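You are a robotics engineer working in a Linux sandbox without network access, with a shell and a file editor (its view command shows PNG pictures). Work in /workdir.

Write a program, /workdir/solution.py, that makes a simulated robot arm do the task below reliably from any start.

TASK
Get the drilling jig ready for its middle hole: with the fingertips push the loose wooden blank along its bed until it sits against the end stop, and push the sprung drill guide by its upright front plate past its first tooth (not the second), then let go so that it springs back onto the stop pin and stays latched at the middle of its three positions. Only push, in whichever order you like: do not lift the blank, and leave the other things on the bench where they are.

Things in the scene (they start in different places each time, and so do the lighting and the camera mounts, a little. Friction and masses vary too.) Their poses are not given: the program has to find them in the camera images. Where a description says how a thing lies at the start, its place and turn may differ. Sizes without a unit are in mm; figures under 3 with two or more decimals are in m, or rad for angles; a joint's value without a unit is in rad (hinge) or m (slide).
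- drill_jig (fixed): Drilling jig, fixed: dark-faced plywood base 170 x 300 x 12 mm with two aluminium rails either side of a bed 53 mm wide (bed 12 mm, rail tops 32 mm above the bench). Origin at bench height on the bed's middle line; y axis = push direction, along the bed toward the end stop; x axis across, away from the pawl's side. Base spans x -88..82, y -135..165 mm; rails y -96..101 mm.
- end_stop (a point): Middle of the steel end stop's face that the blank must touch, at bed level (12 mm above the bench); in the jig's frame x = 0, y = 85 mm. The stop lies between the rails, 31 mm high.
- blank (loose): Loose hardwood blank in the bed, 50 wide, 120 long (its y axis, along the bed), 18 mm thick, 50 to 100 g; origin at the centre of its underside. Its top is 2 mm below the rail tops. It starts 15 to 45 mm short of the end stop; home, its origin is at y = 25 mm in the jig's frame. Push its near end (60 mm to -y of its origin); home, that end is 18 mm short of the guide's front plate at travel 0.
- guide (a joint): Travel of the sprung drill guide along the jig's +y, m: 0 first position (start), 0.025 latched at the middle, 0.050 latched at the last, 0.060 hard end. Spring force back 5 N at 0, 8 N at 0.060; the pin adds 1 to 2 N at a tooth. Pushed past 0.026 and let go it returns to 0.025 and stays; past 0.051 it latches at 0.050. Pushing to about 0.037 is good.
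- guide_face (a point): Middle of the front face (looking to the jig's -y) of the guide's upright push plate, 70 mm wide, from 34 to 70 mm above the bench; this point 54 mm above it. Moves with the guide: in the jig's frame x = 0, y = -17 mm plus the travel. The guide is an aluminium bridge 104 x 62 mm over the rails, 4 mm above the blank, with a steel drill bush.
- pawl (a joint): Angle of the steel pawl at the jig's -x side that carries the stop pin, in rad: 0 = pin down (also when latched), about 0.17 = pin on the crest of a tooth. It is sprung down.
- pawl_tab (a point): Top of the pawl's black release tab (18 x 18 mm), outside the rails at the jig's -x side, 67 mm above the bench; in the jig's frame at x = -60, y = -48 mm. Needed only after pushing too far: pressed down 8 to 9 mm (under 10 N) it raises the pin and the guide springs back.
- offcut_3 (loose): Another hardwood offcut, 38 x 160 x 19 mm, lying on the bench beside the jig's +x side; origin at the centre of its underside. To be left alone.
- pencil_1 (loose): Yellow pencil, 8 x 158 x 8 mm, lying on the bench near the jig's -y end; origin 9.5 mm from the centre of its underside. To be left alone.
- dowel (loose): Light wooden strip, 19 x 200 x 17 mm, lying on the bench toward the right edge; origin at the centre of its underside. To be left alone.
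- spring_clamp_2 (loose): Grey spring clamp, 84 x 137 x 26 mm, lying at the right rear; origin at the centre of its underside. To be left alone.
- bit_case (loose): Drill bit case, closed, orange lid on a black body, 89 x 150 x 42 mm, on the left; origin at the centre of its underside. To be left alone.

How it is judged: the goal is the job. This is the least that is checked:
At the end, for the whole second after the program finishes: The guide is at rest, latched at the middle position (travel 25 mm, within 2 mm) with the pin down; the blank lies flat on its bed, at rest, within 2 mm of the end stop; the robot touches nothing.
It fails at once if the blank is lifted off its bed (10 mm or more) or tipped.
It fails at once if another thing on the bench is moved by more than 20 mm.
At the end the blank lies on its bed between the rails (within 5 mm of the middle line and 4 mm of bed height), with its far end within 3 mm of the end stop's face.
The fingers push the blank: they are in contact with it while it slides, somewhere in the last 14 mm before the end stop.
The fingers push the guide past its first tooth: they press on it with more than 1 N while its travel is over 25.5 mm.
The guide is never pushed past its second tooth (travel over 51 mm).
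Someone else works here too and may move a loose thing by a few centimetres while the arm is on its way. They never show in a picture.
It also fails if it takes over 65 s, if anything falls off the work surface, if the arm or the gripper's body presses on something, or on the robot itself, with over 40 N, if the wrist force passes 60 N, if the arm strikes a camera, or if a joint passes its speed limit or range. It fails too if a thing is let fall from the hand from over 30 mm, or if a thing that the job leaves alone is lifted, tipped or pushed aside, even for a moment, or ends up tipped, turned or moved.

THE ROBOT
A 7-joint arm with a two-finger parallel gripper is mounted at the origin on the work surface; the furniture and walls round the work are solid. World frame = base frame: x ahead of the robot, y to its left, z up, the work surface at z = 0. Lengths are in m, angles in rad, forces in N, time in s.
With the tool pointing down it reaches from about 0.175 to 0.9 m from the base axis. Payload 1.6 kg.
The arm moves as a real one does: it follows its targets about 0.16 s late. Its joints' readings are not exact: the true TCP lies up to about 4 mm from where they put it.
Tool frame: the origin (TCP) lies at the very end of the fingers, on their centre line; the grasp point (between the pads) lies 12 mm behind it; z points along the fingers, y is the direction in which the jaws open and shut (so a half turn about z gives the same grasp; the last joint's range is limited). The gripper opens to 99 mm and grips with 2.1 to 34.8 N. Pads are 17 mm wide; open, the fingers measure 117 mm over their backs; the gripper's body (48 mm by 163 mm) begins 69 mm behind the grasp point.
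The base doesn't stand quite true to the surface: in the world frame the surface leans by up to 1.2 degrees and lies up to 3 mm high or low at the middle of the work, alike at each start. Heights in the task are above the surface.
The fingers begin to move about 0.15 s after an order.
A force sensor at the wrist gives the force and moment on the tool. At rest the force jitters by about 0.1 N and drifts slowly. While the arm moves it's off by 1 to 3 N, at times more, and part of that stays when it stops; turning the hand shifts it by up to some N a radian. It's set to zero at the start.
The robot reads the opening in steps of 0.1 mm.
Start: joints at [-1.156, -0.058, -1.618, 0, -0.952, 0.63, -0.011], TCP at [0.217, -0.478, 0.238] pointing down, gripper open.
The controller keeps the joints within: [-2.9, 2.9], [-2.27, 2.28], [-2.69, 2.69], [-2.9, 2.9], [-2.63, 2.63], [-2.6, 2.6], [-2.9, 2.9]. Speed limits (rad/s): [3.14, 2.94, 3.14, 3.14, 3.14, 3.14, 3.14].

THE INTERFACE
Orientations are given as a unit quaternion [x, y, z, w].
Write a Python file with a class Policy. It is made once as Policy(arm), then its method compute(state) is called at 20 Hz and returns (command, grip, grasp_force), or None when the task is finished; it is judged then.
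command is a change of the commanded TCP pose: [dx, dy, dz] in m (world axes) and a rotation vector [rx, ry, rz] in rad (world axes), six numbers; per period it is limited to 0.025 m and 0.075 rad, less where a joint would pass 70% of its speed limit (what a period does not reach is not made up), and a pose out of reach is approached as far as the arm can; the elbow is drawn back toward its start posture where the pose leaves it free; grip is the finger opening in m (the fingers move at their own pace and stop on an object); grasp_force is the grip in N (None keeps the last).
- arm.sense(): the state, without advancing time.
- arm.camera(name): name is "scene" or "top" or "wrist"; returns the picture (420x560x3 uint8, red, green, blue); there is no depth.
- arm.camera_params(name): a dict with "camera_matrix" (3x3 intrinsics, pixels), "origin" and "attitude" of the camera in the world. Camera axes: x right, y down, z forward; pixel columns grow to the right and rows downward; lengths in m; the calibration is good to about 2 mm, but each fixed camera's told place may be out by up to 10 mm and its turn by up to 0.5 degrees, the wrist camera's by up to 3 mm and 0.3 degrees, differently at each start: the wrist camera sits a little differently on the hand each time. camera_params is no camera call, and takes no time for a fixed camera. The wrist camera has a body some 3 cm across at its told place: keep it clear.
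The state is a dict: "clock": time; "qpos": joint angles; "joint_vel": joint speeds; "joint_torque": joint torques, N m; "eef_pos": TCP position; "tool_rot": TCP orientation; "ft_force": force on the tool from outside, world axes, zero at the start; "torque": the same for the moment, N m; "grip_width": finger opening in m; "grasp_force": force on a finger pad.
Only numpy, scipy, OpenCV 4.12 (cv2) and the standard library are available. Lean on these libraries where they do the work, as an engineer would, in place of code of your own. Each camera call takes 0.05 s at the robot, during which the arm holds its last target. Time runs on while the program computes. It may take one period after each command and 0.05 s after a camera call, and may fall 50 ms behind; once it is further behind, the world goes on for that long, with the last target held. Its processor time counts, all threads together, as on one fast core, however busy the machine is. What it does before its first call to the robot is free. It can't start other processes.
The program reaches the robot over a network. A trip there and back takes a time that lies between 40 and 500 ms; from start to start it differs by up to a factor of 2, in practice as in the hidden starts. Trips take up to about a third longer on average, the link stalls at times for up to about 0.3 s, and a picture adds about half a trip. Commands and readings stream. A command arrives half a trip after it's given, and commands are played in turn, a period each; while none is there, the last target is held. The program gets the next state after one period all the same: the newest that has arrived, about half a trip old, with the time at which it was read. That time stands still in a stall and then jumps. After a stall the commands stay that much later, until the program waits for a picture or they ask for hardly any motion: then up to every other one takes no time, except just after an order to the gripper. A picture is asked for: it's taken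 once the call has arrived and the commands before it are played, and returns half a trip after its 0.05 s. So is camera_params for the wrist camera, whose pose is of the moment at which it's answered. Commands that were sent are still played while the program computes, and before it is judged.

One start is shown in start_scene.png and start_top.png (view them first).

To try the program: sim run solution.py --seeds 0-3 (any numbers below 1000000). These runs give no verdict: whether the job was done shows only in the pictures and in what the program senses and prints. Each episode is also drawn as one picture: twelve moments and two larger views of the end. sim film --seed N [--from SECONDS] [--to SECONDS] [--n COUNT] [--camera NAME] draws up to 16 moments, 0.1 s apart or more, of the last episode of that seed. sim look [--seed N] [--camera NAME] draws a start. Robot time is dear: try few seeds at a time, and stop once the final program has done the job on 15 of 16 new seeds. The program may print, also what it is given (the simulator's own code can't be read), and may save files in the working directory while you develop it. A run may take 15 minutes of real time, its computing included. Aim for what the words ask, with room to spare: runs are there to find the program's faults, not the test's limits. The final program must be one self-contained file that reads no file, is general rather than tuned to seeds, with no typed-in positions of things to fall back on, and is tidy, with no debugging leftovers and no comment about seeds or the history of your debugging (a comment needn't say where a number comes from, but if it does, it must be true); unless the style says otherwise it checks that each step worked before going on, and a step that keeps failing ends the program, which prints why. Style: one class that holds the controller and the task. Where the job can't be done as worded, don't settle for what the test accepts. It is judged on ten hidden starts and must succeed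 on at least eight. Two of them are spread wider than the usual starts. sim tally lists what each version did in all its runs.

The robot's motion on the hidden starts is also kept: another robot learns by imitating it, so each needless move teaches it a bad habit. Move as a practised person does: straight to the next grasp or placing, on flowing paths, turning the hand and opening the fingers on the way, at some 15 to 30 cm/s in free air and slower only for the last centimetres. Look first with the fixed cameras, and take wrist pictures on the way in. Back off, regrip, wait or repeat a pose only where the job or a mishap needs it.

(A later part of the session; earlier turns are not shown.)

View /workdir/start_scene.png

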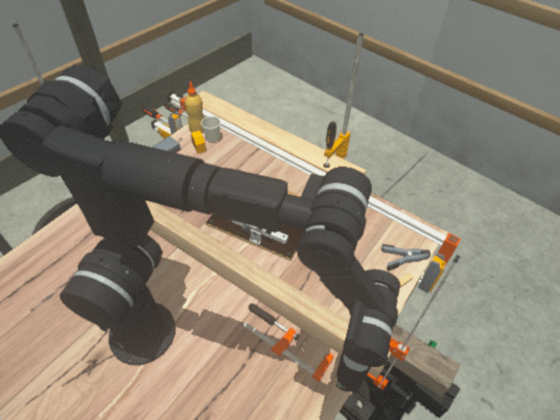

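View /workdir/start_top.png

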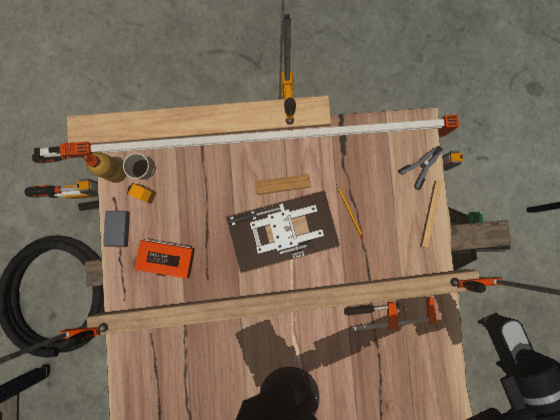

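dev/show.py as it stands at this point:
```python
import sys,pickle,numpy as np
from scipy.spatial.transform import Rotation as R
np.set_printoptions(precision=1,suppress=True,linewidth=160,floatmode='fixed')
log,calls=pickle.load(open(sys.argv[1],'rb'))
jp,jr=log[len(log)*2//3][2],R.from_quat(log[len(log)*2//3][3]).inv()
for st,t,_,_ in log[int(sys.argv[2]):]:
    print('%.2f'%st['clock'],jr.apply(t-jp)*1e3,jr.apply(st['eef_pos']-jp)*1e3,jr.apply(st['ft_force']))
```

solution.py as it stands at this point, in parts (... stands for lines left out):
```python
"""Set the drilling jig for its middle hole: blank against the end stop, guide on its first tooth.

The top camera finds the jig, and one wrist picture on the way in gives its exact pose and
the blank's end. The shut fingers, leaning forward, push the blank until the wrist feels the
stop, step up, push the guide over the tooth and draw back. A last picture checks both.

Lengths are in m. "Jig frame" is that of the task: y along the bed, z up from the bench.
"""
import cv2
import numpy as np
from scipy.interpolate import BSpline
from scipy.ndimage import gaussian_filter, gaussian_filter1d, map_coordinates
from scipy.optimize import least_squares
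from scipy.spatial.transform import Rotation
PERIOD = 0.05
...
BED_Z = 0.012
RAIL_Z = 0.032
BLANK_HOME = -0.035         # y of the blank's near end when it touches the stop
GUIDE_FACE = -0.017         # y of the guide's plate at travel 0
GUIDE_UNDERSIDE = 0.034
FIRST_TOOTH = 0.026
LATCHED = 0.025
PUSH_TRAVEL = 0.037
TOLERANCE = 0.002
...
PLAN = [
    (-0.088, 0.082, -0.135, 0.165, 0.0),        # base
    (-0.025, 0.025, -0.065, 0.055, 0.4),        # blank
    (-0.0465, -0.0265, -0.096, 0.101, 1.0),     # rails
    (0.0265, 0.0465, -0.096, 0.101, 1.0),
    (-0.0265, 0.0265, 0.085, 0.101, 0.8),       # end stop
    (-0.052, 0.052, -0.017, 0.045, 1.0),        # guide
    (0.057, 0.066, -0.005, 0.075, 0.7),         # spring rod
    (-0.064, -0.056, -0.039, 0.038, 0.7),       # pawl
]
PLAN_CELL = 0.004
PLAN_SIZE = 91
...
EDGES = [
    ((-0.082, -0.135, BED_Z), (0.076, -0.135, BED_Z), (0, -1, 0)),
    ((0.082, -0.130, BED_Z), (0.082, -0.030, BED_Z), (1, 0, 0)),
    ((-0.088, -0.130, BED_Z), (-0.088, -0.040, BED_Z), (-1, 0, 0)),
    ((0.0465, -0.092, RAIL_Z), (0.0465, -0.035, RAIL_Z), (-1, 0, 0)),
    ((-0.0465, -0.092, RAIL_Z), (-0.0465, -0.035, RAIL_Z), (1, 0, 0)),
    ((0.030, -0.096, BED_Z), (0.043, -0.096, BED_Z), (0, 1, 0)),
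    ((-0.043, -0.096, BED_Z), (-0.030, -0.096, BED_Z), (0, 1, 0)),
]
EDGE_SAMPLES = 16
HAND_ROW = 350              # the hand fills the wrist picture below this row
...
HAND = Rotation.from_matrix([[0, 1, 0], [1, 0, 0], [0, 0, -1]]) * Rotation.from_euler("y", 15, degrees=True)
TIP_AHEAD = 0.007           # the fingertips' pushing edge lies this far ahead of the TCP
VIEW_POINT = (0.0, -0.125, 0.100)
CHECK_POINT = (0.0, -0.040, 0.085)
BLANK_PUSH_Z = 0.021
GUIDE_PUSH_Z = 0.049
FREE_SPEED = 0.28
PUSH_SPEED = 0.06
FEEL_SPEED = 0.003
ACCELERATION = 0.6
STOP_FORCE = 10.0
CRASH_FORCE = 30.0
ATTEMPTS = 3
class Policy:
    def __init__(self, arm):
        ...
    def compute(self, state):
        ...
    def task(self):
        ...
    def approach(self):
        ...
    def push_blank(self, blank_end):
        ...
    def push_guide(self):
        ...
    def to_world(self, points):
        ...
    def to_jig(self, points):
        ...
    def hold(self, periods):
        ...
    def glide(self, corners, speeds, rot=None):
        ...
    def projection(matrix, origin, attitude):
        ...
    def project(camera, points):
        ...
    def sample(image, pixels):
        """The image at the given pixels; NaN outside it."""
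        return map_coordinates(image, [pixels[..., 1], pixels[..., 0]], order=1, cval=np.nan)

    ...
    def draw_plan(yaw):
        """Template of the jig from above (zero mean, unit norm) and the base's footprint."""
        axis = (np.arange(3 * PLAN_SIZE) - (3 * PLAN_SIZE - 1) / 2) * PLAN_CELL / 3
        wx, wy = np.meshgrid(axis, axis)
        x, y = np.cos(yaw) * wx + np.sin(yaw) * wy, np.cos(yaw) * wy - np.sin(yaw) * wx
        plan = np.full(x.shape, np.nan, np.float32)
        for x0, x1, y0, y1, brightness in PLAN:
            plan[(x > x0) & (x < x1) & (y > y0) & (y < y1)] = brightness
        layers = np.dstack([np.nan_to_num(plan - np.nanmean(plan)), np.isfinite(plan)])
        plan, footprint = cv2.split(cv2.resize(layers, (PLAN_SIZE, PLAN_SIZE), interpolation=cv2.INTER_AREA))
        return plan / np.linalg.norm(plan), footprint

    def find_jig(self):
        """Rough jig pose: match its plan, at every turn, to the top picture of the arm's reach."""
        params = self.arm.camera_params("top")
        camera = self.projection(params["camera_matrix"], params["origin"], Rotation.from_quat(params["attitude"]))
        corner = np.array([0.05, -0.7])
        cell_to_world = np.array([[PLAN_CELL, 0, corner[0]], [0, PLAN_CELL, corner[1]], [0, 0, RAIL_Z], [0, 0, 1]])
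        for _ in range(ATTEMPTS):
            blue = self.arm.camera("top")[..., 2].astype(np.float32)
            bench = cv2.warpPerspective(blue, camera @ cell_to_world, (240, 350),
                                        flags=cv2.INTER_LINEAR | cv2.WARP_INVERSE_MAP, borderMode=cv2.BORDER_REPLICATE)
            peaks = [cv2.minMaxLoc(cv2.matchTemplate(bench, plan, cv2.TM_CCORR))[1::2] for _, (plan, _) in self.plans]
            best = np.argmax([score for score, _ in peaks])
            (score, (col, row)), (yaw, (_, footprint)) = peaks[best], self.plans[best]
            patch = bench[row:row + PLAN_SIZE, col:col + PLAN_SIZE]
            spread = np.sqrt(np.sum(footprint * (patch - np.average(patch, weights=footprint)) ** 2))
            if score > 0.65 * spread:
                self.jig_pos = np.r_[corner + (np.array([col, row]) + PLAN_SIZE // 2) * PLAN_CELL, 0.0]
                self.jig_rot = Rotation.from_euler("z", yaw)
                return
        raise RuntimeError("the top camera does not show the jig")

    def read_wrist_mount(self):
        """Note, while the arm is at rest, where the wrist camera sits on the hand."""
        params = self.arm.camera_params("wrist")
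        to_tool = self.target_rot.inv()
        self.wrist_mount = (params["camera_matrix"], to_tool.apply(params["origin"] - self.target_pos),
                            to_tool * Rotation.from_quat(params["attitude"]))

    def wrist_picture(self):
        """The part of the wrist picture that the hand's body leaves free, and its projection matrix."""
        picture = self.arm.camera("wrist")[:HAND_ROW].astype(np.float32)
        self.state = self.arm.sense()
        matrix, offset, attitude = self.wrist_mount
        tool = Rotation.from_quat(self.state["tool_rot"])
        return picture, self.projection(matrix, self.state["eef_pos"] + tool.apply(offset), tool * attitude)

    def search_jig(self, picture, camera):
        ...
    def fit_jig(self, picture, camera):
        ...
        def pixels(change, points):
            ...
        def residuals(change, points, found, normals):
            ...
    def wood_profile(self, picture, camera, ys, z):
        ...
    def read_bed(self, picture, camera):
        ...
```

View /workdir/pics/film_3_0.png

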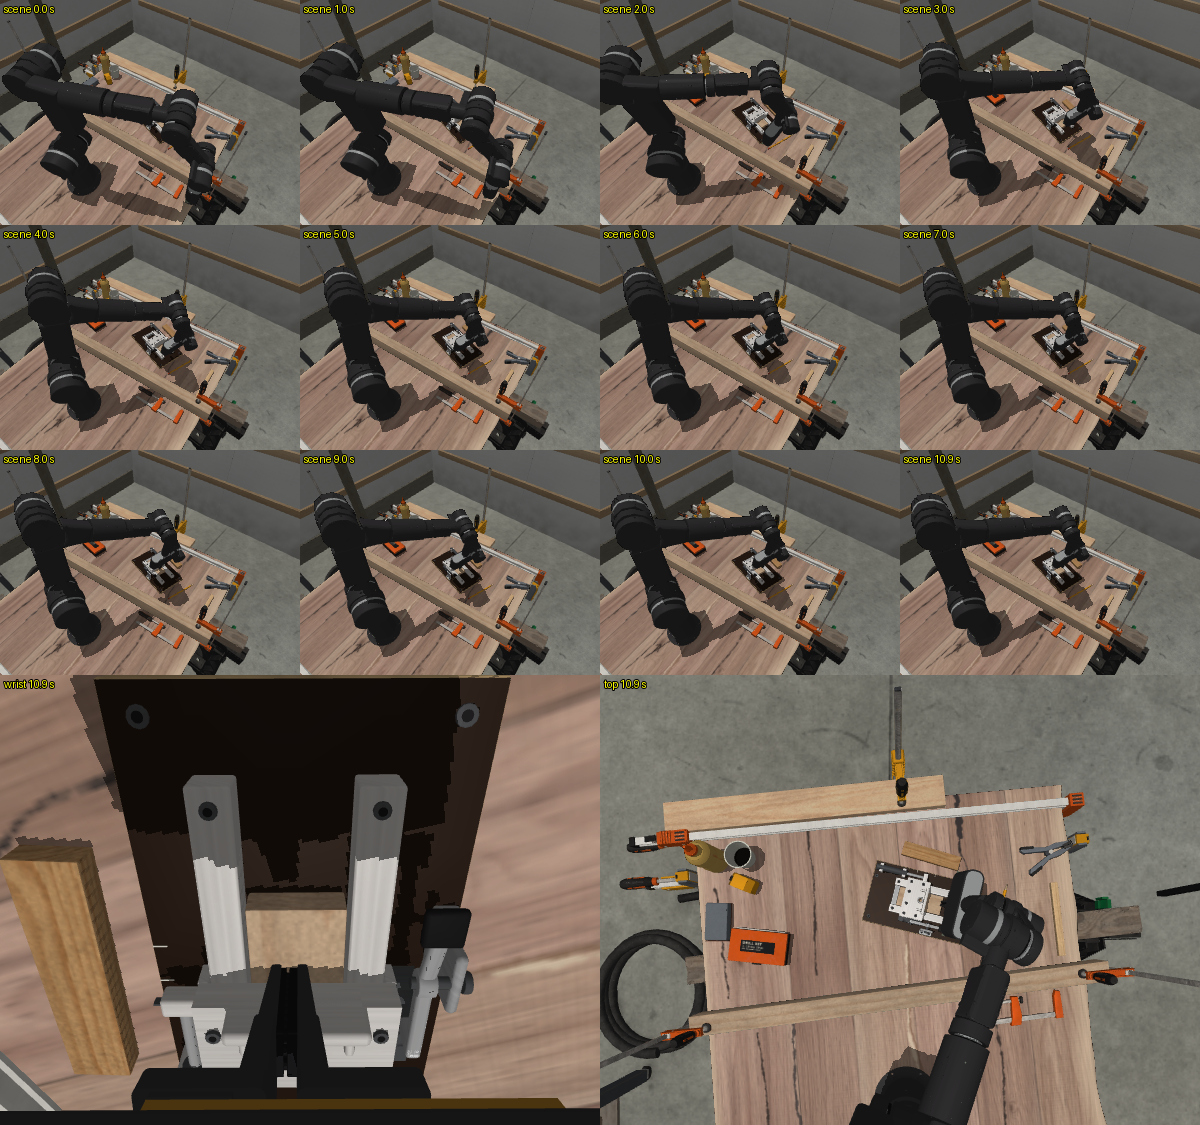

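```bash
cd /workdir; cat > solution.py <<'E'
"""Set the drilling jig for its middle hole: blank against the end stop, guide on its first tooth.

The top camera finds the jig, and a wrist picture on the way in gives its exact pose and the
blank's end. The shut fingers, leaning forward, push the blank until the wrist feels the stop,
step up, push the guide over the tooth and draw back. A last wrist picture checks both.

Lengths are in m. The jig frame is that of the task: y along the bed, z up from the bench.
"""
import cv2
import numpy as np
from scipy.interpolate import BSpline
from scipy.ndimage import gaussian_filter, gaussian_filter1d, map_coordinates
from scipy.optimize import least_squares
from scipy.spatial.transform import Rotation

# The jig, in its own frame.
BED_Z = 0.012
RAIL_Z = 0.032
BLANK_HOME = -0.035         # y of the blank's near end when it touches the stop
BLANK_TOLERANCE = 0.002
GUIDE_FACE = -0.017         # y of the guide's plate at travel 0
GUIDE_UNDERSIDE_Z = 0.034
LATCHED = 0.025             # guide travel at the middle position
LATCH_TOLERANCE = 0.005     # left alone, the guide rests only at 0, 0.025 or 0.050
PAST_TOOTH = 0.030          # travel that is safely over the first tooth
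PUSH_TRAVEL = 0.040         # as commanded; the arm yields about 3 mm to the spring

# The jig from above, as boxes (x from, x to, y from, y to, brightness), later ones on top.
PLAN = [
    (-0.088, 0.082, -0.135, 0.165, 0.0),        # base
    (-0.025, 0.025, -0.065, 0.055, 0.4),        # blank
    (-0.0465, -0.0265, -0.096, 0.101, 1.0),     # rails
    (0.0265, 0.0465, -0.096, 0.101, 1.0),
    (-0.0265, 0.0265, 0.085, 0.101, 0.8),       # end stop
    (-0.052, 0.052, -0.017, 0.045, 1.0),        # guide
    (0.057, 0.066, -0.005, 0.075, 0.7),         # spring rod
    (-0.064, -0.056, -0.039, 0.038, 0.7),       # pawl
]
PLAN_CELL = 0.004
PLAN_SIZE = 91              # cells across a template
MIN_PLAN_MATCH = 0.65       # normalised correlation

# Outlines against the dark base, seen from the near end: (from, to, toward the bright side).
EDGES = [
    ((-0.082, -0.135, BED_Z), (0.076, -0.135, BED_Z), (0, -1, 0)),      # base, near end
    ((0.082, -0.130, BED_Z), (0.082, -0.030, BED_Z), (1, 0, 0)),        # base, sides
    ((-0.088, -0.130, BED_Z), (-0.088, -0.040, BED_Z), (-1, 0, 0)),
    ((0.0465, -0.092, RAIL_Z), (0.0465, -0.035, RAIL_Z), (-1, 0, 0)),   # rails, outer sides
    ((-0.0465, -0.092, RAIL_Z), (-0.0465, -0.035, RAIL_Z), (1, 0, 0)),
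    ((0.030, -0.096, BED_Z), (0.043, -0.096, BED_Z), (0, 1, 0)),        # rails, near ends
    ((-0.043, -0.096, BED_Z), (-0.030, -0.096, BED_Z), (0, 1, 0)),
]
EDGE_SAMPLES = 16
MIN_EDGE_SHARE = 0.6        # of the samples must lie on an edge in the picture
HAND_ROW = 350              # the hand fills the wrist picture below this row

# The hand, in the jig frame: fingers down and leaning forward, the wrist camera behind them.
HAND = Rotation.from_matrix([[0, 1, 0], [1, 0, 0], [0, 0, -1]]) * Rotation.from_euler("y", 15, degrees=True)
TIP_AHEAD = 0.0085          # the fingertips push with an edge half a pad ahead of the TCP
VIEW_POINT = (0.0, -0.125, 0.100)
CHECK_POINT = (0.0, -0.045, 0.085)
BLANK_PUSH_Z = 0.020
GUIDE_PUSH_Z = 0.049

PERIOD = 0.05
FREE_SPEED = 0.28
NEAR_SPEED = 0.16
PUSH_SPEED = 0.06
FEEL_SPEED = 0.010
ACCELERATION = 0.6
FEEL_LEAD = 0.004           # the target leads the last reading by no more, which bounds the force
FEEL_RANGE = 0.008          # the stop must be felt this near to where it was seen
STOP_FORCE = 5.0
SPRING_FORCE = 3.0
CRASH_FORCE = 32.0
SETTLE_PERIODS = 5
PATIENCE_PERIODS = 80
ATTEMPTS = 3


class Policy:
    """The task is a generator of target poses, one a period; a failed step raises RuntimeError."""

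    def __init__(self, arm):
        self.arm = arm
        self.plans = [(yaw, *self.draw_plan(yaw)) for yaw in np.radians(np.arange(-180, 180, 4))]
        self.edge_points = np.vstack([np.linspace(a, b, EDGE_SAMPLES) for a, b, _ in EDGES])
        self.edge_sides = np.repeat([side for _, _, side in EDGES], EDGE_SAMPLES, axis=0)

        self.state = arm.sense()
        self.target_pos = self.state["eef_pos"].copy()
        self.target_rot = Rotation.from_quat(self.state["tool_rot"])
        self.force_zero = np.zeros(3)
        self.tip_ahead = TIP_AHEAD
        self.jig_pos = self.jig_rot = self.wrist_mount = None
        self.steps = self.task()

    def compute(self, state):
        self.state = state
        try:
            pos, rot = next(self.steps)
        except StopIteration:
            return None
        except RuntimeError as error:
            print(f"Stopped: {error}.")
            return None
        command = np.r_[pos - self.target_pos, (rot * self.target_rot.inv()).as_rotvec()]
        self.target_pos, self.target_rot = pos, rot
        return command, 0.0, 20.0

    # ---------------------------------------------------------------- task

    def task(self):
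        self.find_jig()
        self.read_wrist_mount()
        yield from self.approach()
        gap, _ = yield from self.look(search=True)
        if self.state["grip_width"] > 0.005:
            raise RuntimeError("the fingers did not shut")
        travel = 0.0
        for _ in range(ATTEMPTS):
            try:
                if gap > BLANK_TOLERANCE:
                    yield from self.guarded(self.push_blank(gap))
                if travel < LATCHED - LATCH_TOLERANCE:
                    yield from self.guarded(self.push_guide())
            except RuntimeError as mishap:
                print(f"Backing off: {mishap}.")
            yield from self.draw_back()
            gap, travel = yield from self.look()
            seen = f"blank {1000 * gap:.1f} mm from the stop, guide at {1000 * travel:.1f} mm"
            if travel > LATCHED + LATCH_TOLERANCE:
                raise RuntimeError(f"the guide is beyond the middle position ({seen})")
            if gap <= BLANK_TOLERANCE and travel >= LATCHED - LATCH_TOLERANCE:
                print(f"Done: {seen}.")
                return
            print(f"Not there yet: {seen}.")
        raise RuntimeError(f"the jig is not set after {ATTEMPTS} attempts")

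    def approach(self):
        """Sweep to the jig's near end, sideways first to pass wide of the tall clamp by the start."""
        start, goal = self.target_pos, self.to_world(VIEW_POINT)
        bend = start + (goal - start) * (0.3, 0.65, 0.0)
        yield from self.guarded(self.glide([bend, goal], [FREE_SPEED, FREE_SPEED]))

    def look(self, search=False):
        """Fit the jig in a wrist picture; return the blank's gap to the stop and the guide's travel."""
        for _ in range(ATTEMPTS):
            for _ in range(SETTLE_PERIODS):
                yield self.target_pos, self.target_rot
            picture, camera = self.wrist_picture()
            self.force_zero = self.state["ft_force"]
            rough = self.search_jig(picture, camera) if search else (self.jig_pos, self.jig_rot)
            pos, rot, share = self.fit_jig(picture, camera, *rough)
            if share >= MIN_EDGE_SHARE:
                self.jig_pos, self.jig_rot = pos, rot
                return self.read_bed(picture, camera)
            search = True
        raise RuntimeError("the wrist camera does not show the jig")

    def push_blank(self, gap):
        """Swoop into the bed well behind the blank and slide it along until the stop is felt."""
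        home = BLANK_HOME - self.tip_ahead
        touch = home - gap
        path = [(0, y, BLANK_PUSH_Z) for y in (touch - 0.035, touch - 0.005, home)]
        yield from self.glide(self.to_world(path), [NEAR_SPEED, PUSH_SPEED, PUSH_SPEED])
        step = self.jig_rot.apply((0, FEEL_SPEED * PERIOD, 0))
        for _ in range(PATIENCE_PERIODS):
            reached = self.to_jig(self.state["eef_pos"])[1]
            if self.resistance() > STOP_FORCE and reached > home - FEEL_RANGE:
                self.tip_ahead = BLANK_HOME - reached
                return
            if reached > home + FEEL_RANGE:
                break
            lead = self.to_jig(self.target_pos)[1] - reached
            yield self.target_pos + step * (lead < FEEL_LEAD), self.target_rot
        raise RuntimeError("the blank was not felt to meet the end stop")

    def push_guide(self):
        """Step back and up to the guide's plate and push it to between the teeth."""
        face = GUIDE_FACE - self.tip_ahead
        clear = BLANK_HOME - self.tip_ahead - 0.008
        path = [(0, clear, self.to_jig(self.target_pos)[2]), (0, clear, GUIDE_PUSH_Z),
                (0, face, GUIDE_PUSH_Z), (0, face + PUSH_TRAVEL, GUIDE_PUSH_Z)]
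        yield from self.glide(self.to_world(path), [PUSH_SPEED, NEAR_SPEED, PUSH_SPEED, PUSH_SPEED])
        for _ in range(PATIENCE_PERIODS):
            if self.resistance() > SPRING_FORCE and self.to_jig(self.state["eef_pos"])[1] > face + PAST_TOOTH:
                return
            yield self.target_pos, self.target_rot
        raise RuntimeError("the guide was not felt to pass its first tooth")

    def draw_back(self):
        """Back away along the bed, which lets the guide down onto the pin, and rise clear."""
        _, y, z = self.to_jig(self.target_pos)
        if z < RAIL_Z or y < CHECK_POINT[1]:
            path = [(0, y - 0.010, z + 0.005), (0, y - 0.015, CHECK_POINT[2]), CHECK_POINT]
        else:
            path = [(0, y - 0.022, z), (0, y - 0.040, z), CHECK_POINT]
        yield from self.glide(self.to_world(path), [PUSH_SPEED, NEAR_SPEED, NEAR_SPEED])

    # ---------------------------------------------------------------- motion

    def to_world(self, points):
        return self.jig_rot.apply(points) + self.jig_pos

    def to_jig(self, points):
        return self.jig_rot.inv().apply(points - self.jig_pos)

    def resistance(self):
        """Force on the fingers against the push direction."""
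        return self.jig_rot.inv().apply(self.force_zero - self.state["ft_force"])[1]

    def guarded(self, steps):
        for step in steps:
            if np.linalg.norm(self.state["ft_force"] - self.force_zero) > CRASH_FORCE:
                raise RuntimeError("the hand ran into something")
            yield step

    def glide(self, corners, speeds):
        """Follow the corners, rounded off, at up to their speeds, lining the hand up with the jig."""
        control = np.c_[np.vstack([self.target_pos, corners]), np.r_[speeds[0], speeds]]
        knots = np.r_[0, 0, np.linspace(0, 1, len(corners)), 1, 1]
        curve = BSpline(knots, control, 2)(np.linspace(0, 1, 200))
        points, limit = curve[:, :3], curve[:, 3]
        limit[[0, -1]] = 0.0
        arc = np.r_[0, np.cumsum(np.linalg.norm(np.diff(points, axis=0), axis=1))]
        speed = np.sqrt(np.min(limit ** 2 + 2 * ACCELERATION * np.abs(arc[:, None] - arc), axis=1))
        times = np.r_[0, np.cumsum(2 * np.diff(arc) / (speed[1:] + speed[:-1]))]
        start_rot = self.target_rot
        turn = (self.jig_rot * HAND * start_rot.inv()).as_rotvec()
        for t in np.linspace(0, times[-1], int(np.ceil(times[-1] / PERIOD)) + 1)[1:]:
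            pos = np.array([np.interp(t, times, axis) for axis in points.T])
            yield pos, Rotation.from_rotvec(turn * np.interp(t, times, arc) / arc[-1]) * start_rot

    # ---------------------------------------------------------------- vision

    @staticmethod
    def projection(matrix, origin, attitude):
        return matrix @ attitude.inv().as_matrix() @ np.c_[np.eye(3), -origin]

    @staticmethod
    def project(camera, points):
        rays = points @ camera[:, :3].T + camera[:, 3]
        return rays[..., :2] / rays[..., 2:]

    @staticmethod
    def sample(image, pixels):
        """The image at the given pixels; NaN outside it."""
        return map_coordinates(image, [pixels[..., 1], pixels[..., 0]], order=1, cval=np.nan)

    @staticmethod
    def draw_plan(yaw):
        """Template of the jig from above (zero mean, unit norm) and the base's footprint."""
        axis = (np.arange(3 * PLAN_SIZE) - (3 * PLAN_SIZE - 1) / 2) * PLAN_CELL / 3
        wx, wy = np.meshgrid(axis, axis)
        x, y = np.cos(yaw) * wx + np.sin(yaw) * wy, np.cos(yaw) * wy - np.sin(yaw) * wx
        plan = np.full(x.shape, np.nan, np.float32)
        for x0, x1, y0, y1, brightness in PLAN:
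            plan[(x > x0) & (x < x1) & (y > y0) & (y < y1)] = brightness
        layers = np.dstack([np.nan_to_num(plan - np.nanmean(plan)), np.isfinite(plan)])
        plan, footprint = cv2.split(cv2.resize(layers, (PLAN_SIZE, PLAN_SIZE), interpolation=cv2.INTER_AREA))
        return plan / np.linalg.norm(plan), footprint

    def find_jig(self):
        """Rough jig pose: match its plan, at every turn, to the top picture of all that lies ahead."""
        params = self.arm.camera_params("top")
        camera = self.projection(params["camera_matrix"], params["origin"], Rotation.from_quat(params["attitude"]))
        corner, cells = np.array([0.05, -0.7]), (240, 350)
        cell_to_world = np.array([[PLAN_CELL, 0, corner[0]], [0, PLAN_CELL, corner[1]], [0, 0, RAIL_Z], [0, 0, 1]])
        for _ in range(ATTEMPTS):
            blue = self.arm.camera("top")[..., 2].astype(np.float32)
            bench = cv2.warpPerspective(blue, camera @ cell_to_world, cells, borderMode=cv2.BORDER_REPLICATE,
                                        flags=cv2.INTER_LINEAR | cv2.WARP_INVERSE_MAP)
            matches = []
            for yaw, plan, footprint in self.plans:
                _, score, _, (col, row) = cv2.minMaxLoc(cv2.matchTemplate(bench, plan, cv2.TM_CCORR))
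                patch = bench[row:row + PLAN_SIZE, col:col + PLAN_SIZE]
                contrast = np.sqrt(np.sum(footprint * (patch - np.average(patch, weights=footprint)) ** 2))
                matches.append((score / (contrast + 1), yaw, col, row))
            match, yaw, col, row = max(matches)
            if match >= MIN_PLAN_MATCH:
                self.jig_pos = np.r_[corner + (np.array([col, row]) + PLAN_SIZE // 2) * PLAN_CELL, 0.0]
                self.jig_rot = Rotation.from_euler("z", yaw)
                return
        raise RuntimeError("the top camera does not show the jig")

    def read_wrist_mount(self):
        """Note, while the arm is at rest, where the wrist camera sits on the hand."""
        params = self.arm.camera_params("wrist")
        to_tool = self.target_rot.inv()
        self.wrist_mount = (params["camera_matrix"], to_tool.apply(params["origin"] - self.target_pos),
                            to_tool * Rotation.from_quat(params["attitude"]))

    def wrist_picture(self):
        """The part of the wrist picture that the hand's body leaves free, and its projection matrix."""
        picture = self.arm.camera("wrist")[:HAND_ROW].astype(np.float32)
        self.state = self.arm.sense()
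        matrix, offset, attitude = self.wrist_mount
        tool = Rotation.from_quat(self.state["tool_rot"])
        return picture, self.projection(matrix, self.state["eef_pos"] + tool.apply(offset), tool * attitude)

    def search_jig(self, picture, camera):
        """The pose near the present estimate at which the jig's outlines show the most contrast."""
        shade = gaussian_filter(np.log(picture.mean(axis=2) + 10), 1.5)
        steps = np.arange(-0.036, 0.037, 0.003)
        places = self.jig_pos + np.stack(np.meshgrid(steps, steps, [0.0]), axis=-1).reshape(-1, 3)
        points, sides = self.edge_points[1::2], 0.003 * self.edge_sides[1::2]
        candidates = []
        for turn in np.radians([-4, -2, 0, 2, 4]):
            rot = Rotation.from_euler("z", turn) * self.jig_rot
            bright, dark = (self.sample(shade, self.project(camera, rot.apply(p) + places[:, None]))
                            for p in (points + sides, points - sides))
            scores = np.nansum(np.clip(bright - dark, -1, 1), axis=1)
            candidates.append((scores.max(), places[scores.argmax()], rot))
        return max(candidates, key=lambda candidate: candidate[0])[1:]

    def fit_jig(self, picture, camera, pos, rot):
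        """Refine a jig pose in all six axes on its outlines; also return the share of them that fit."""
        grey = gaussian_filter(picture.mean(axis=2), 0.7)
        along = np.cross(self.edge_sides, (0, 0, 1))
        prior = np.r_[0.01, 0.01, 0.01, np.radians([0.7, 0.7, 3.0])]

        def pixels(change, points):
            return self.project(camera, (Rotation.from_rotvec(change[3:]) * rot).apply(points) + pos + change[:3])

        def residuals(change, points, found, normals):
            return np.r_[np.sum((pixels(change, points) - found) * normals, axis=1), change / prior]

        change = np.zeros(6)
        for reach in (10, 5, 3):
            expected = pixels(change, self.edge_points)
            normals = (pixels(change, self.edge_points + 0.001 * along) - expected)[:, ::-1] * (1, -1)
            brighter = pixels(change, self.edge_points + 0.001 * self.edge_sides) - expected
            normals *= (np.sign(np.sum(normals * brighter, axis=1)) / np.linalg.norm(normals, axis=1))[:, None]
            lines = expected[:, None] + np.arange(-reach, reach + 0.1, 0.2)[:, None] * normals[:, None]
            rise = self.sample(grey, lines + normals[:, None]) - self.sample(grey, lines - normals[:, None])
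            # The outline is the first clear rise from the dark side; a lit face may follow with a larger one.
            clear = np.maximum(0.35 * rise.max(axis=1, keepdims=True), 6)
            crest = (rise[:, :-1] > clear) & (rise[:, :-1] >= rise[:, 1:])
            seen = crest.any(axis=1)
            found = lines[seen, crest[seen].argmax(axis=1)]
            fit = least_squares(residuals, change, args=(self.edge_points[seen], found, normals[seen]),
                                loss="cauchy", x_scale=prior, max_nfev=15)
            change = fit.x
        share = np.sum(np.abs(fit.fun[:-6]) < 1.5) / len(self.edge_points)
        return pos + change[:3], Rotation.from_rotvec(change[3:]) * rot, share

    def read_bed(self, picture, camera):
        """The blank's gap to the stop and the guide's travel, from where yellow wood begins and ends."""
        yellow = gaussian_filter(picture[..., 1] - picture[..., 2], 1.0)

        def steepest(first, last, z, sign):
            xs, ys = np.linspace(-0.022, 0.022, 23), np.arange(first, last, 0.00025)
            grid = np.stack(np.meshgrid(xs, ys, [z]), axis=-1).reshape(-1, 3)
            strips = self.sample(yellow, self.project(camera, self.to_world(grid))).reshape(len(ys), -1)
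            # The black fingers hide some strips, so the yellowest ones count.
            profile = np.log(np.maximum(np.percentile(strips, 80, axis=1), 0) + 8)
            return ys[np.nan_to_num(sign * gaussian_filter1d(profile, 4, order=1)).argmax()]

        blank_end = steepest(-0.131, BLANK_HOME + 0.006, BED_Z, 1)
        guide_face = steepest(GUIDE_FACE - 0.006, GUIDE_FACE + 0.060, GUIDE_UNDERSIDE_Z, -1)
        return BLANK_HOME - blank_end, guide_face - GUIDE_FACE
E
cat >> dev/wrap.txt <<'E'
    def fit_jig(s,*a):
        r=super().fit_jig(*a); print('fit t=%.2f'%s.state['clock'],(r[0]*1e3).round(1),r[1].as_rotvec(degrees=True).round(1),'share %.2f'%r[2],'moved',((r[0]-s.jig_pos)*1e3).round(1)); return r
    def read_bed(s,*a):
        r=super().read_bed(*a); print('bed',np.round(np.array(r)*1e3,1),'tip %.1f'%(s.tip_ahead*1e3)); return r
E
cat solution.py dev/wrap.txt > dev/run.py; sim run dev/run.py --seeds 1-4
```

```text
seed 1: ran (9.87 s, 0.06 s of it while the program computed)
  peaks (forces smoothed over 0.04 s; joint_speed as a share of its limit): {'wrist_N': 10.55, 'joint_speed': 0.19}
  printed:
    fit t=3.42 [575.6 -46.3  -6.3] [ 0.8 -0.  10.7] share 1.00 moved [ 9.6 -6.3 -6.3]
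    bed [26.5 -3.7] tip 8.5
    fit t=8.47 [574.8 -47.1  -5.5] [ 1.3 -0.  10.7] share 1.00 moved [-0.8 -0.8  0.7]
    bed [ 0.2 25.3] tip 11.6
    Done: blank 0.2 mm from the stop, guide at 25.3 mm.
    /workdir/dev/logs/003_1378.pkl
seed 2: ran (10.01 s, 0.08 s of it while the program computed)
  peaks (forces smoothed over 0.04 s; joint_speed as a share of its limit): {'wrist_N': 17.35, 'joint_speed': 0.27}
  printed:
    fit t=3.37 [536.5 -12.9  -5.8] [  0.5   0.2 -15.5] share 1.00 moved [-5.5  3.1 -5.8]
    bed [23.   1.5] tip 8.5
    fit t=8.56 [534.8 -13.7  -5.1] [  1.    0.2 -15.4] share 1.00 moved [-1.7 -0.8  0.7]
    bed [-0.5 26.3] tip 12.9
    Done: blank -0.5 mm from the stop, guide at 26.3 mm.
    /workdir/dev/logs/001_1379.pkl
seed 3: ran (10.44 s, 0.07 s of it while the program computed)
  peaks (forces smoothed over 0.04 s; joint_speed as a share of its limit): {'wrist_N': 10.24, 'joint_speed': 0.18}
  printed:
    fit t=3.59 [527.3  17.5  -3.9] [ 1.2 -0.1 17.5] share 1.00 moved [ 1.3 13.5 -3.9]
    bed [21.5 -5.5] tip 8.5
    fit t=9.03 [526.9  16.3  -3.5] [ 1.3 -0.2 17.4] share 1.00 moved [-0.4 -1.2  0.4]
    bed [-0.5 25.8] tip 10.1
    Done: blank -0.5 mm from the stop, guide at 25.8 mm.
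    /workdir/dev/logs/004_1382.pkl
seed 4: ran (10.37 s, 0.05 s of it while the program computed)
  peaks (forces smoothed over 0.04 s; joint_speed as a share of its limit): {'wrist_N': 14.99, 'joint_speed': 0.27}
  printed:
    fit t=3.73 [524.5 109.2  -6.1] [  0.5  -0.1 -15.8] share 1.00 moved [10.5  1.2 -6.1]
    bed [19.7  0.8] tip 8.5
    fit t=8.96 [522.8 107.9  -5.8] [  1.    0.  -15.8] share 1.00 moved [-1.7 -1.3  0.3]
    bed [-0.8 26. ] tip 11.6
    Done: blank -0.8 mm from the stop, guide at 26.0 mm.
    /workdir/dev/logs/002_1383.pkl
seed 1 drawn, picture: /workdir/pics/film_7_1.png
seed 2 drawn, picture: /workdir/pics/film_7_2.png
seed 3 drawn, picture: /workdir/pics/film_7_3.png
seed 4 drawn, picture: /workdir/pics/film_7_4.png
4 run
```

View /workdir/pics/film_7_2.png

```bash
cd /workdir; python3 dev/show.py dev/logs/001* 40; sim film --seed 2 --from 3.4 --to 8.5 --n 16 --camera wrist
```

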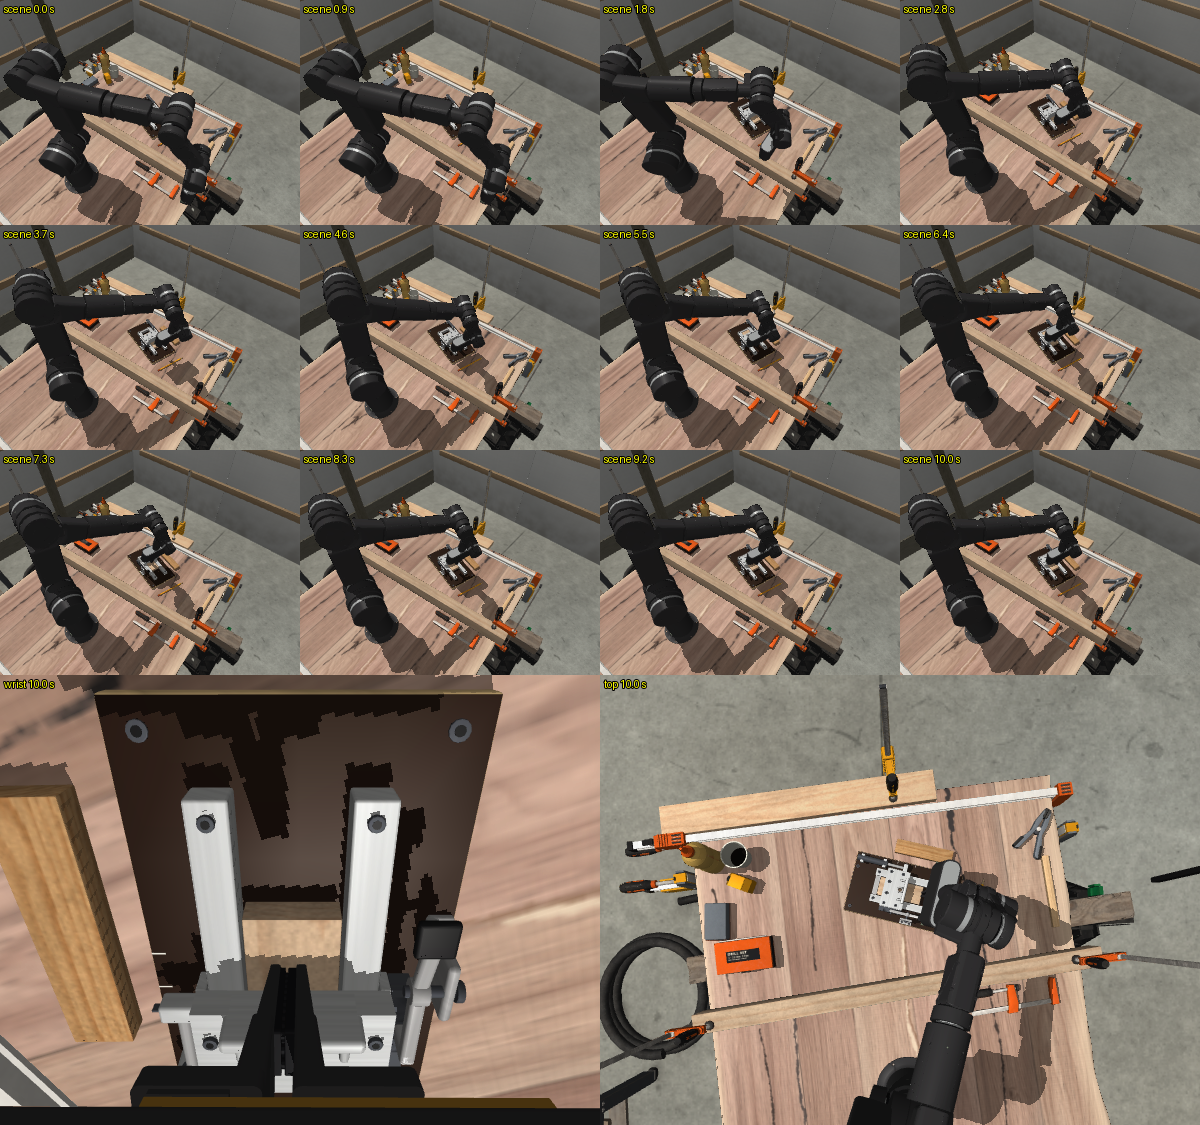

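```text
2.48 [   0.5 -129.8  110.3] [ -60.4 -202.5  161.5] [-0.3 -0.5  0.1]
2.57 [   2.7 -127.4  108.4] [ -48.1 -185.8  151.1] [-0.2 -0.5  0.6]
2.61 [   3.7 -126.5  107.6] [ -41.7 -177.7  145.9] [-0.4  0.1 -0.2]
2.67 [   4.6 -125.6  106.9] [ -33.2 -167.1  138.6] [-1.0 -0.3 -0.7]
2.72 [   4.6 -125.6  106.9] [ -26.4 -158.7  132.6] [-0.2  0.3 -1.0]
2.77 [   4.6 -125.6  106.9] [ -19.3 -150.1  126.1] [-0.0  0.8 -1.2]
2.81 [   4.6 -125.6  106.9] [ -15.7 -145.8  122.8] [-0.6 -0.5 -1.3]
2.86 [   4.6 -125.6  106.9] [ -10.8 -140.2  118.3] [-0.3  0.1 -0.7]
2.90 [   4.6 -125.6  106.9] [  -7.4 -136.3  115.2] [-0.7  0.5 -0.7]
2.97 [   4.5 -125.3  105.8] [  -2.9 -131.5  111.3] [ 0.4 -0.5  0.0]
3.52 [   4.4 -124.8  104.0] [   4.6 -125.9  107.4] [ 0.3 -0.6  0.1]
3.58 [   4.2 -123.8  100.5] [   4.6 -125.8  107.2] [ 0.2 -0.7  0.2]
3.63 [   4.0 -122.4   95.5] [   4.6 -125.8  107.1] [ 0.2 -0.6  0.3]
3.67 [   3.6 -120.5   89.2] [   4.6 -125.8  107.1] [ 0.3 -0.7  0.3]
3.73 [   3.2 -118.2   81.8] [   4.6 -125.7  107.0] [ 0.1 -0.7  0.4]
3.77 [   2.9 -115.9   74.3] [   4.6 -125.7  107.0] [-0.0 -0.6  0.3]
3.82 [   2.5 -113.4   66.9] [   4.8 -125.7  106.9] [-0.1 -0.5  0.5]
3.88 [   2.1 -110.9   59.6] [   5.2 -125.6  106.6] [-0.0 -0.5  0.7]
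3.92 [   1.7 -108.2   52.5] [   5.5 -125.3  105.6] [ 0.1 -0.3  0.9]
3.98 [   1.3 -105.4   45.5] [   5.6 -124.6  103.0] [ 0.3 -0.0  0.3]
4.03 [   1.0 -102.4   38.9] [   5.5 -123.7  100.1] [ 0.5 -0.8 -0.0]
4.07 [  0.7 -99.2  32.5] [   5.2 -122.5   96.1] [ 1.0 -0.5  0.0]
4.10 [  0.4 -95.6  26.8] [   4.9 -121.4   92.2] [ 0.3 -0.9  0.3]
4.17 [  0.1 -91.3  22.0] [   3.9 -118.6   83.1] [-1.7 -0.4  0.5]
4.22 [  0.0 -86.0  20.0] [   3.1 -116.3   75.7] [-0.0 -0.2  0.1]
4.27 [  0.0 -81.0  20.0] [   2.4 -113.9   68.3] [ 0.6 -0.1 -0.3]
4.33 [  0.0 -76.6  20.0] [   1.8 -110.9   59.7] [ 0.8 -0.4 -0.3]
4.38 [  0.0 -72.5  20.0] [   1.4 -108.2   52.7] [-0.6 -0.8  0.0]
4.43 [  0.0 -68.8  20.0] [   1.0 -104.9   44.8] [-0.4 -0.5 -0.1]
4.47 [  0.0 -65.3  20.0] [   0.8 -102.4   39.4] [-0.7 -0.1  0.4]
4.53 [  0.0 -61.9  20.0] [  0.4 -99.1  33.4] [-1.0 -0.8  0.4]
4.58 [  0.0 -58.7  20.0] [ -0.0 -95.2  28.1] [-0.1 -0.1 -0.2]
4.62 [  0.0 -55.5  20.0] [ -0.6 -90.9  24.1] [-0.2 -1.2 -0.2]
4.68 [  0.0 -52.5  20.0] [ -0.9 -85.5  21.5] [-0.3 -0.9  0.3]
4.72 [  0.0 -49.4  20.0] [ -0.7 -81.7  20.7] [ 0.4 -0.3 -0.2]
4.78 [  0.0 -46.5  20.0] [ -0.2 -77.4  20.5] [ 0.7 -0.3 -0.6]
4.80 [  0.0 -44.3  20.0] [  0.0 -75.3  20.5] [ 0.3 -0.0 -0.4]
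4.88 [  0.0 -43.5  20.0] [  0.5 -69.7  20.7] [ 0.6 -0.5  0.0]
4.91 [  0.0 -43.5  20.0] [  0.6 -67.3  20.7] [-0.1 -0.9 -0.6]
4.97 [  0.0 -43.5  20.0] [  0.6 -63.0  20.7] [-0.3 -0.9 -0.8]
5.03 [  0.0 -43.5  20.0] [  0.5 -59.8  20.6] [-0.1 -0.7 -0.4]
5.08 [  0.0 -43.5  20.0] [  0.5 -56.2  20.5] [ 0.2 -0.7 -0.5]
5.12 [  0.0 -43.5  20.0] [  0.4 -53.7  20.5] [ 0.1 -1.2 -0.2]
5.15 [  0.0 -43.5  20.0] [  0.4 -52.1  20.5] [-0.2 -1.2  0.0]
5.22 [  0.0 -43.5  20.0] [  0.4 -48.2  20.4] [-0.4 -5.5  1.1]
5.27 [  0.0 -44.2  20.0] [  0.5 -47.9  20.3] [ -1.8 -11.2   7.4]
5.33 [ -0.0 -46.4  20.2] [  0.5 -47.8  20.2] [ -2.6 -14.4   8.3]
5.35 [ -0.0 -49.3  21.1] [  0.5 -47.8  20.3] [ -2.8 -14.6   8.2]
5.43 [  0.0 -52.0  22.8] [  0.5 -47.8  20.3] [ -3.1 -15.2   8.0]
5.48 [ -0.0 -54.2  25.7] [  0.5 -47.7  20.3] [ -3.3 -15.4   8.1]
5.53 [ -0.0 -55.5  29.7] [  0.5 -47.7  20.3] [ -3.4 -15.6   8.2]
5.54 [ -0.0 -55.9  34.7] [  0.5 -47.7  20.3] [ -3.5 -15.6   8.2]
5.63 [  0.0 -55.2  40.5] [  0.5 -47.7  20.3] [ -3.5 -15.6   8.1]
5.68 [ -0.0 -52.0  46.0] [  0.5 -47.8  20.3] [ -2.8 -11.7   6.6]
5.73 [  0.0 -46.3  48.7] [  0.6 -48.0  20.4] [-1.6 -6.9  1.8]
5.78 [ -0.0 -40.8  49.0] [  0.7 -48.3  20.7] [-0.3 -2.5 -0.2]
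5.83 [  0.0 -36.1  49.0] [  0.3 -48.9  21.3] [ 0.0 -0.3  0.0]
5.84 [  0.0 -31.8  49.0] [ -0.0 -49.3  21.6] [-0.2 -0.2 -0.0]
5.89 [ -0.0 -27.9  49.0] [ -0.8 -50.8  23.3] [ 0.1 -0.8 -0.5]
5.97 [ -0.0 -24.2  49.0] [ -1.0 -52.9  28.1] [-0.7 -0.3 -0.5]
6.03 [  0.0 -20.7  49.0] [ -0.5 -53.7  33.6] [-0.2 -0.5 -0.1]
6.08 [  0.0 -17.3  49.0] [  0.2 -53.1  39.0] [-0.9 -1.1  0.6]
6.12 [  0.0 -14.0  49.0] [  1.0 -51.2  43.1] [-0.2 -1.2  0.3]
6.16 [  0.0 -10.8  49.0] [  1.7 -48.2  46.3] [ 0.1 -0.5  0.4]
6.22 [-0.0 -7.7 49.0] [  1.9 -42.3  49.1] [ 0.1 -0.5  0.4]
6.28 [ 0.0 -4.7 49.0] [  1.3 -37.8  49.6] [ 0.4 -1.5 -0.1]
6.32 [-0.0 -1.6 49.0] [  0.6 -34.1  49.5] [ 0.1 -0.4  0.1]
6.38 [-0.0  1.3 49.0] [ -0.0 -29.6  49.2] [ 0.2 -6.9  3.1]
6.43 [-0.0  4.3 49.0] [  0.0 -26.2  49.1] [-0.9 -8.7  5.0]
6.45 [-0.0  7.2 49.0] [  0.0 -25.2  49.1] [-0.8 -8.5  4.8]
6.49 [-0.0  9.2 49.0] [  0.0 -22.7  49.1] [-0.8 -8.9  4.4]
6.58 [-0.0 10.1 49.0] [  0.0 -16.8  49.1] [-0.6 -9.3  4.8]
6.61 [-0.0 10.1 49.0] [  0.0 -15.3  49.1] [-1.1 -9.6  4.5]
6.65 [-0.0 10.1 49.0] [  0.0 -12.7  49.1] [-1.1 -9.8  4.7]
6.72 [-0.0 10.1 49.0] [-0.0 -8.1 49.1] [-0.5 -7.7  4.8]
6.78 [-0.0 10.1 49.0] [-0.0 -5.1 49.1] [-0.4 -7.6  5.0]
6.82 [-0.0 10.1 49.0] [ 0.0 -2.5 49.2] [-0.0 -7.8  5.6]
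6.86 [-0.0 10.1 49.0] [ 0.0 -0.1 49.2] [-0.6 -9.1  6.0]
6.91 [-0.0  9.4 49.0] [ 0.0  2.5 49.2] [-1.3 -9.3  6.0]
6.98 [-0.0  7.3 49.0] [ 0.0  5.3 49.2] [-0.6 -9.2  6.2]
7.03 [-0.0  4.4 49.0] [ 0.0  6.4 49.2] [-0.9 -8.9  6.0]
7.08 [-0.0  1.4 49.0] [ 0.0  6.9 49.2] [-0.8 -9.0  5.8]
7.12 [ 0.0 -1.7 49.0] [ 0.0  7.3 49.2] [-0.8 -8.9  5.9]
7.17 [-0.0 -4.9 49.0] [ 0.0  7.5 49.2] [-0.9 -8.8  5.9]
7.22 [ 0.0 -8.2 49.0] [ 0.0  7.6 49.2] [-1.2 -8.9  5.8]
7.28 [  0.0 -11.9  49.0] [ 0.0  7.6 49.2] [-1.2 -8.9  6.0]
7.33 [  0.0 -15.9  49.0] [ 0.0  7.6 49.2] [-1.5 -8.1  5.5]
7.38 [  0.0 -20.6  49.0] [ 0.0  7.0 49.2] [-2.2 -7.2  4.8]
7.42 [  0.0 -25.9  51.3] [ 0.1  5.6 49.2] [-2.0 -7.4  5.3]
7.47 [  0.0 -30.3  56.4] [ 0.1  3.6 49.1] [-2.0 -6.8  5.8]
7.53 [ -0.0 -34.2  62.5] [ 0.1  1.1 49.1] [-1.6 -6.1  5.9]
7.58 [ -0.0 -37.7  69.0] [ 0.1 -1.7 49.1] [-1.6 -6.0  5.6]
7.62 [ -0.0 -40.5  74.7] [ 0.1 -4.1 49.1] [-1.5 -5.4  4.6]
7.67 [ -0.0 -42.5  79.2] [ 0.3 -6.9 49.0] [ 0.2 -0.4 -0.4]
7.72 [ -0.0 -43.9  82.4] [ 0.4 -9.7 48.9] [ 0.2 -0.1 -0.6]
7.77 [ -0.0 -44.7  84.3] [ -0.0 -13.6  48.9] [-0.9 -0.1 -0.5]
7.83 [ -0.0 -45.0  85.0] [ -0.6 -18.6  49.7] [-0.3 -1.0  0.1]
7.88 [ -0.0 -45.0  85.0] [ -1.3 -23.3  51.6] [-0.3 -0.9 -0.6]
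7.93 [ -0.0 -45.0  85.0] [ -1.7 -28.6  56.1] [-0.7 -1.0 -0.7]
7.97 [ -0.0 -45.0  85.0] [ -1.4 -32.1  60.7] [-0.5 -0.8 -0.1]
7.99 [ -0.0 -45.0  85.0] [ -1.1 -33.4  62.7] [-0.9 -0.2 -0.0]
8.07 [ -0.0 -45.0  85.0] [  0.5 -38.7  72.9] [-0.7 -0.4  1.1]
8.13 [ -0.0 -45.0  85.0] [  1.3 -41.3  78.7] [-0.1 -0.5  0.6]
picture: /workdir/pics/part_0_2.png
```

View /workdir/pics/part_0_2.png

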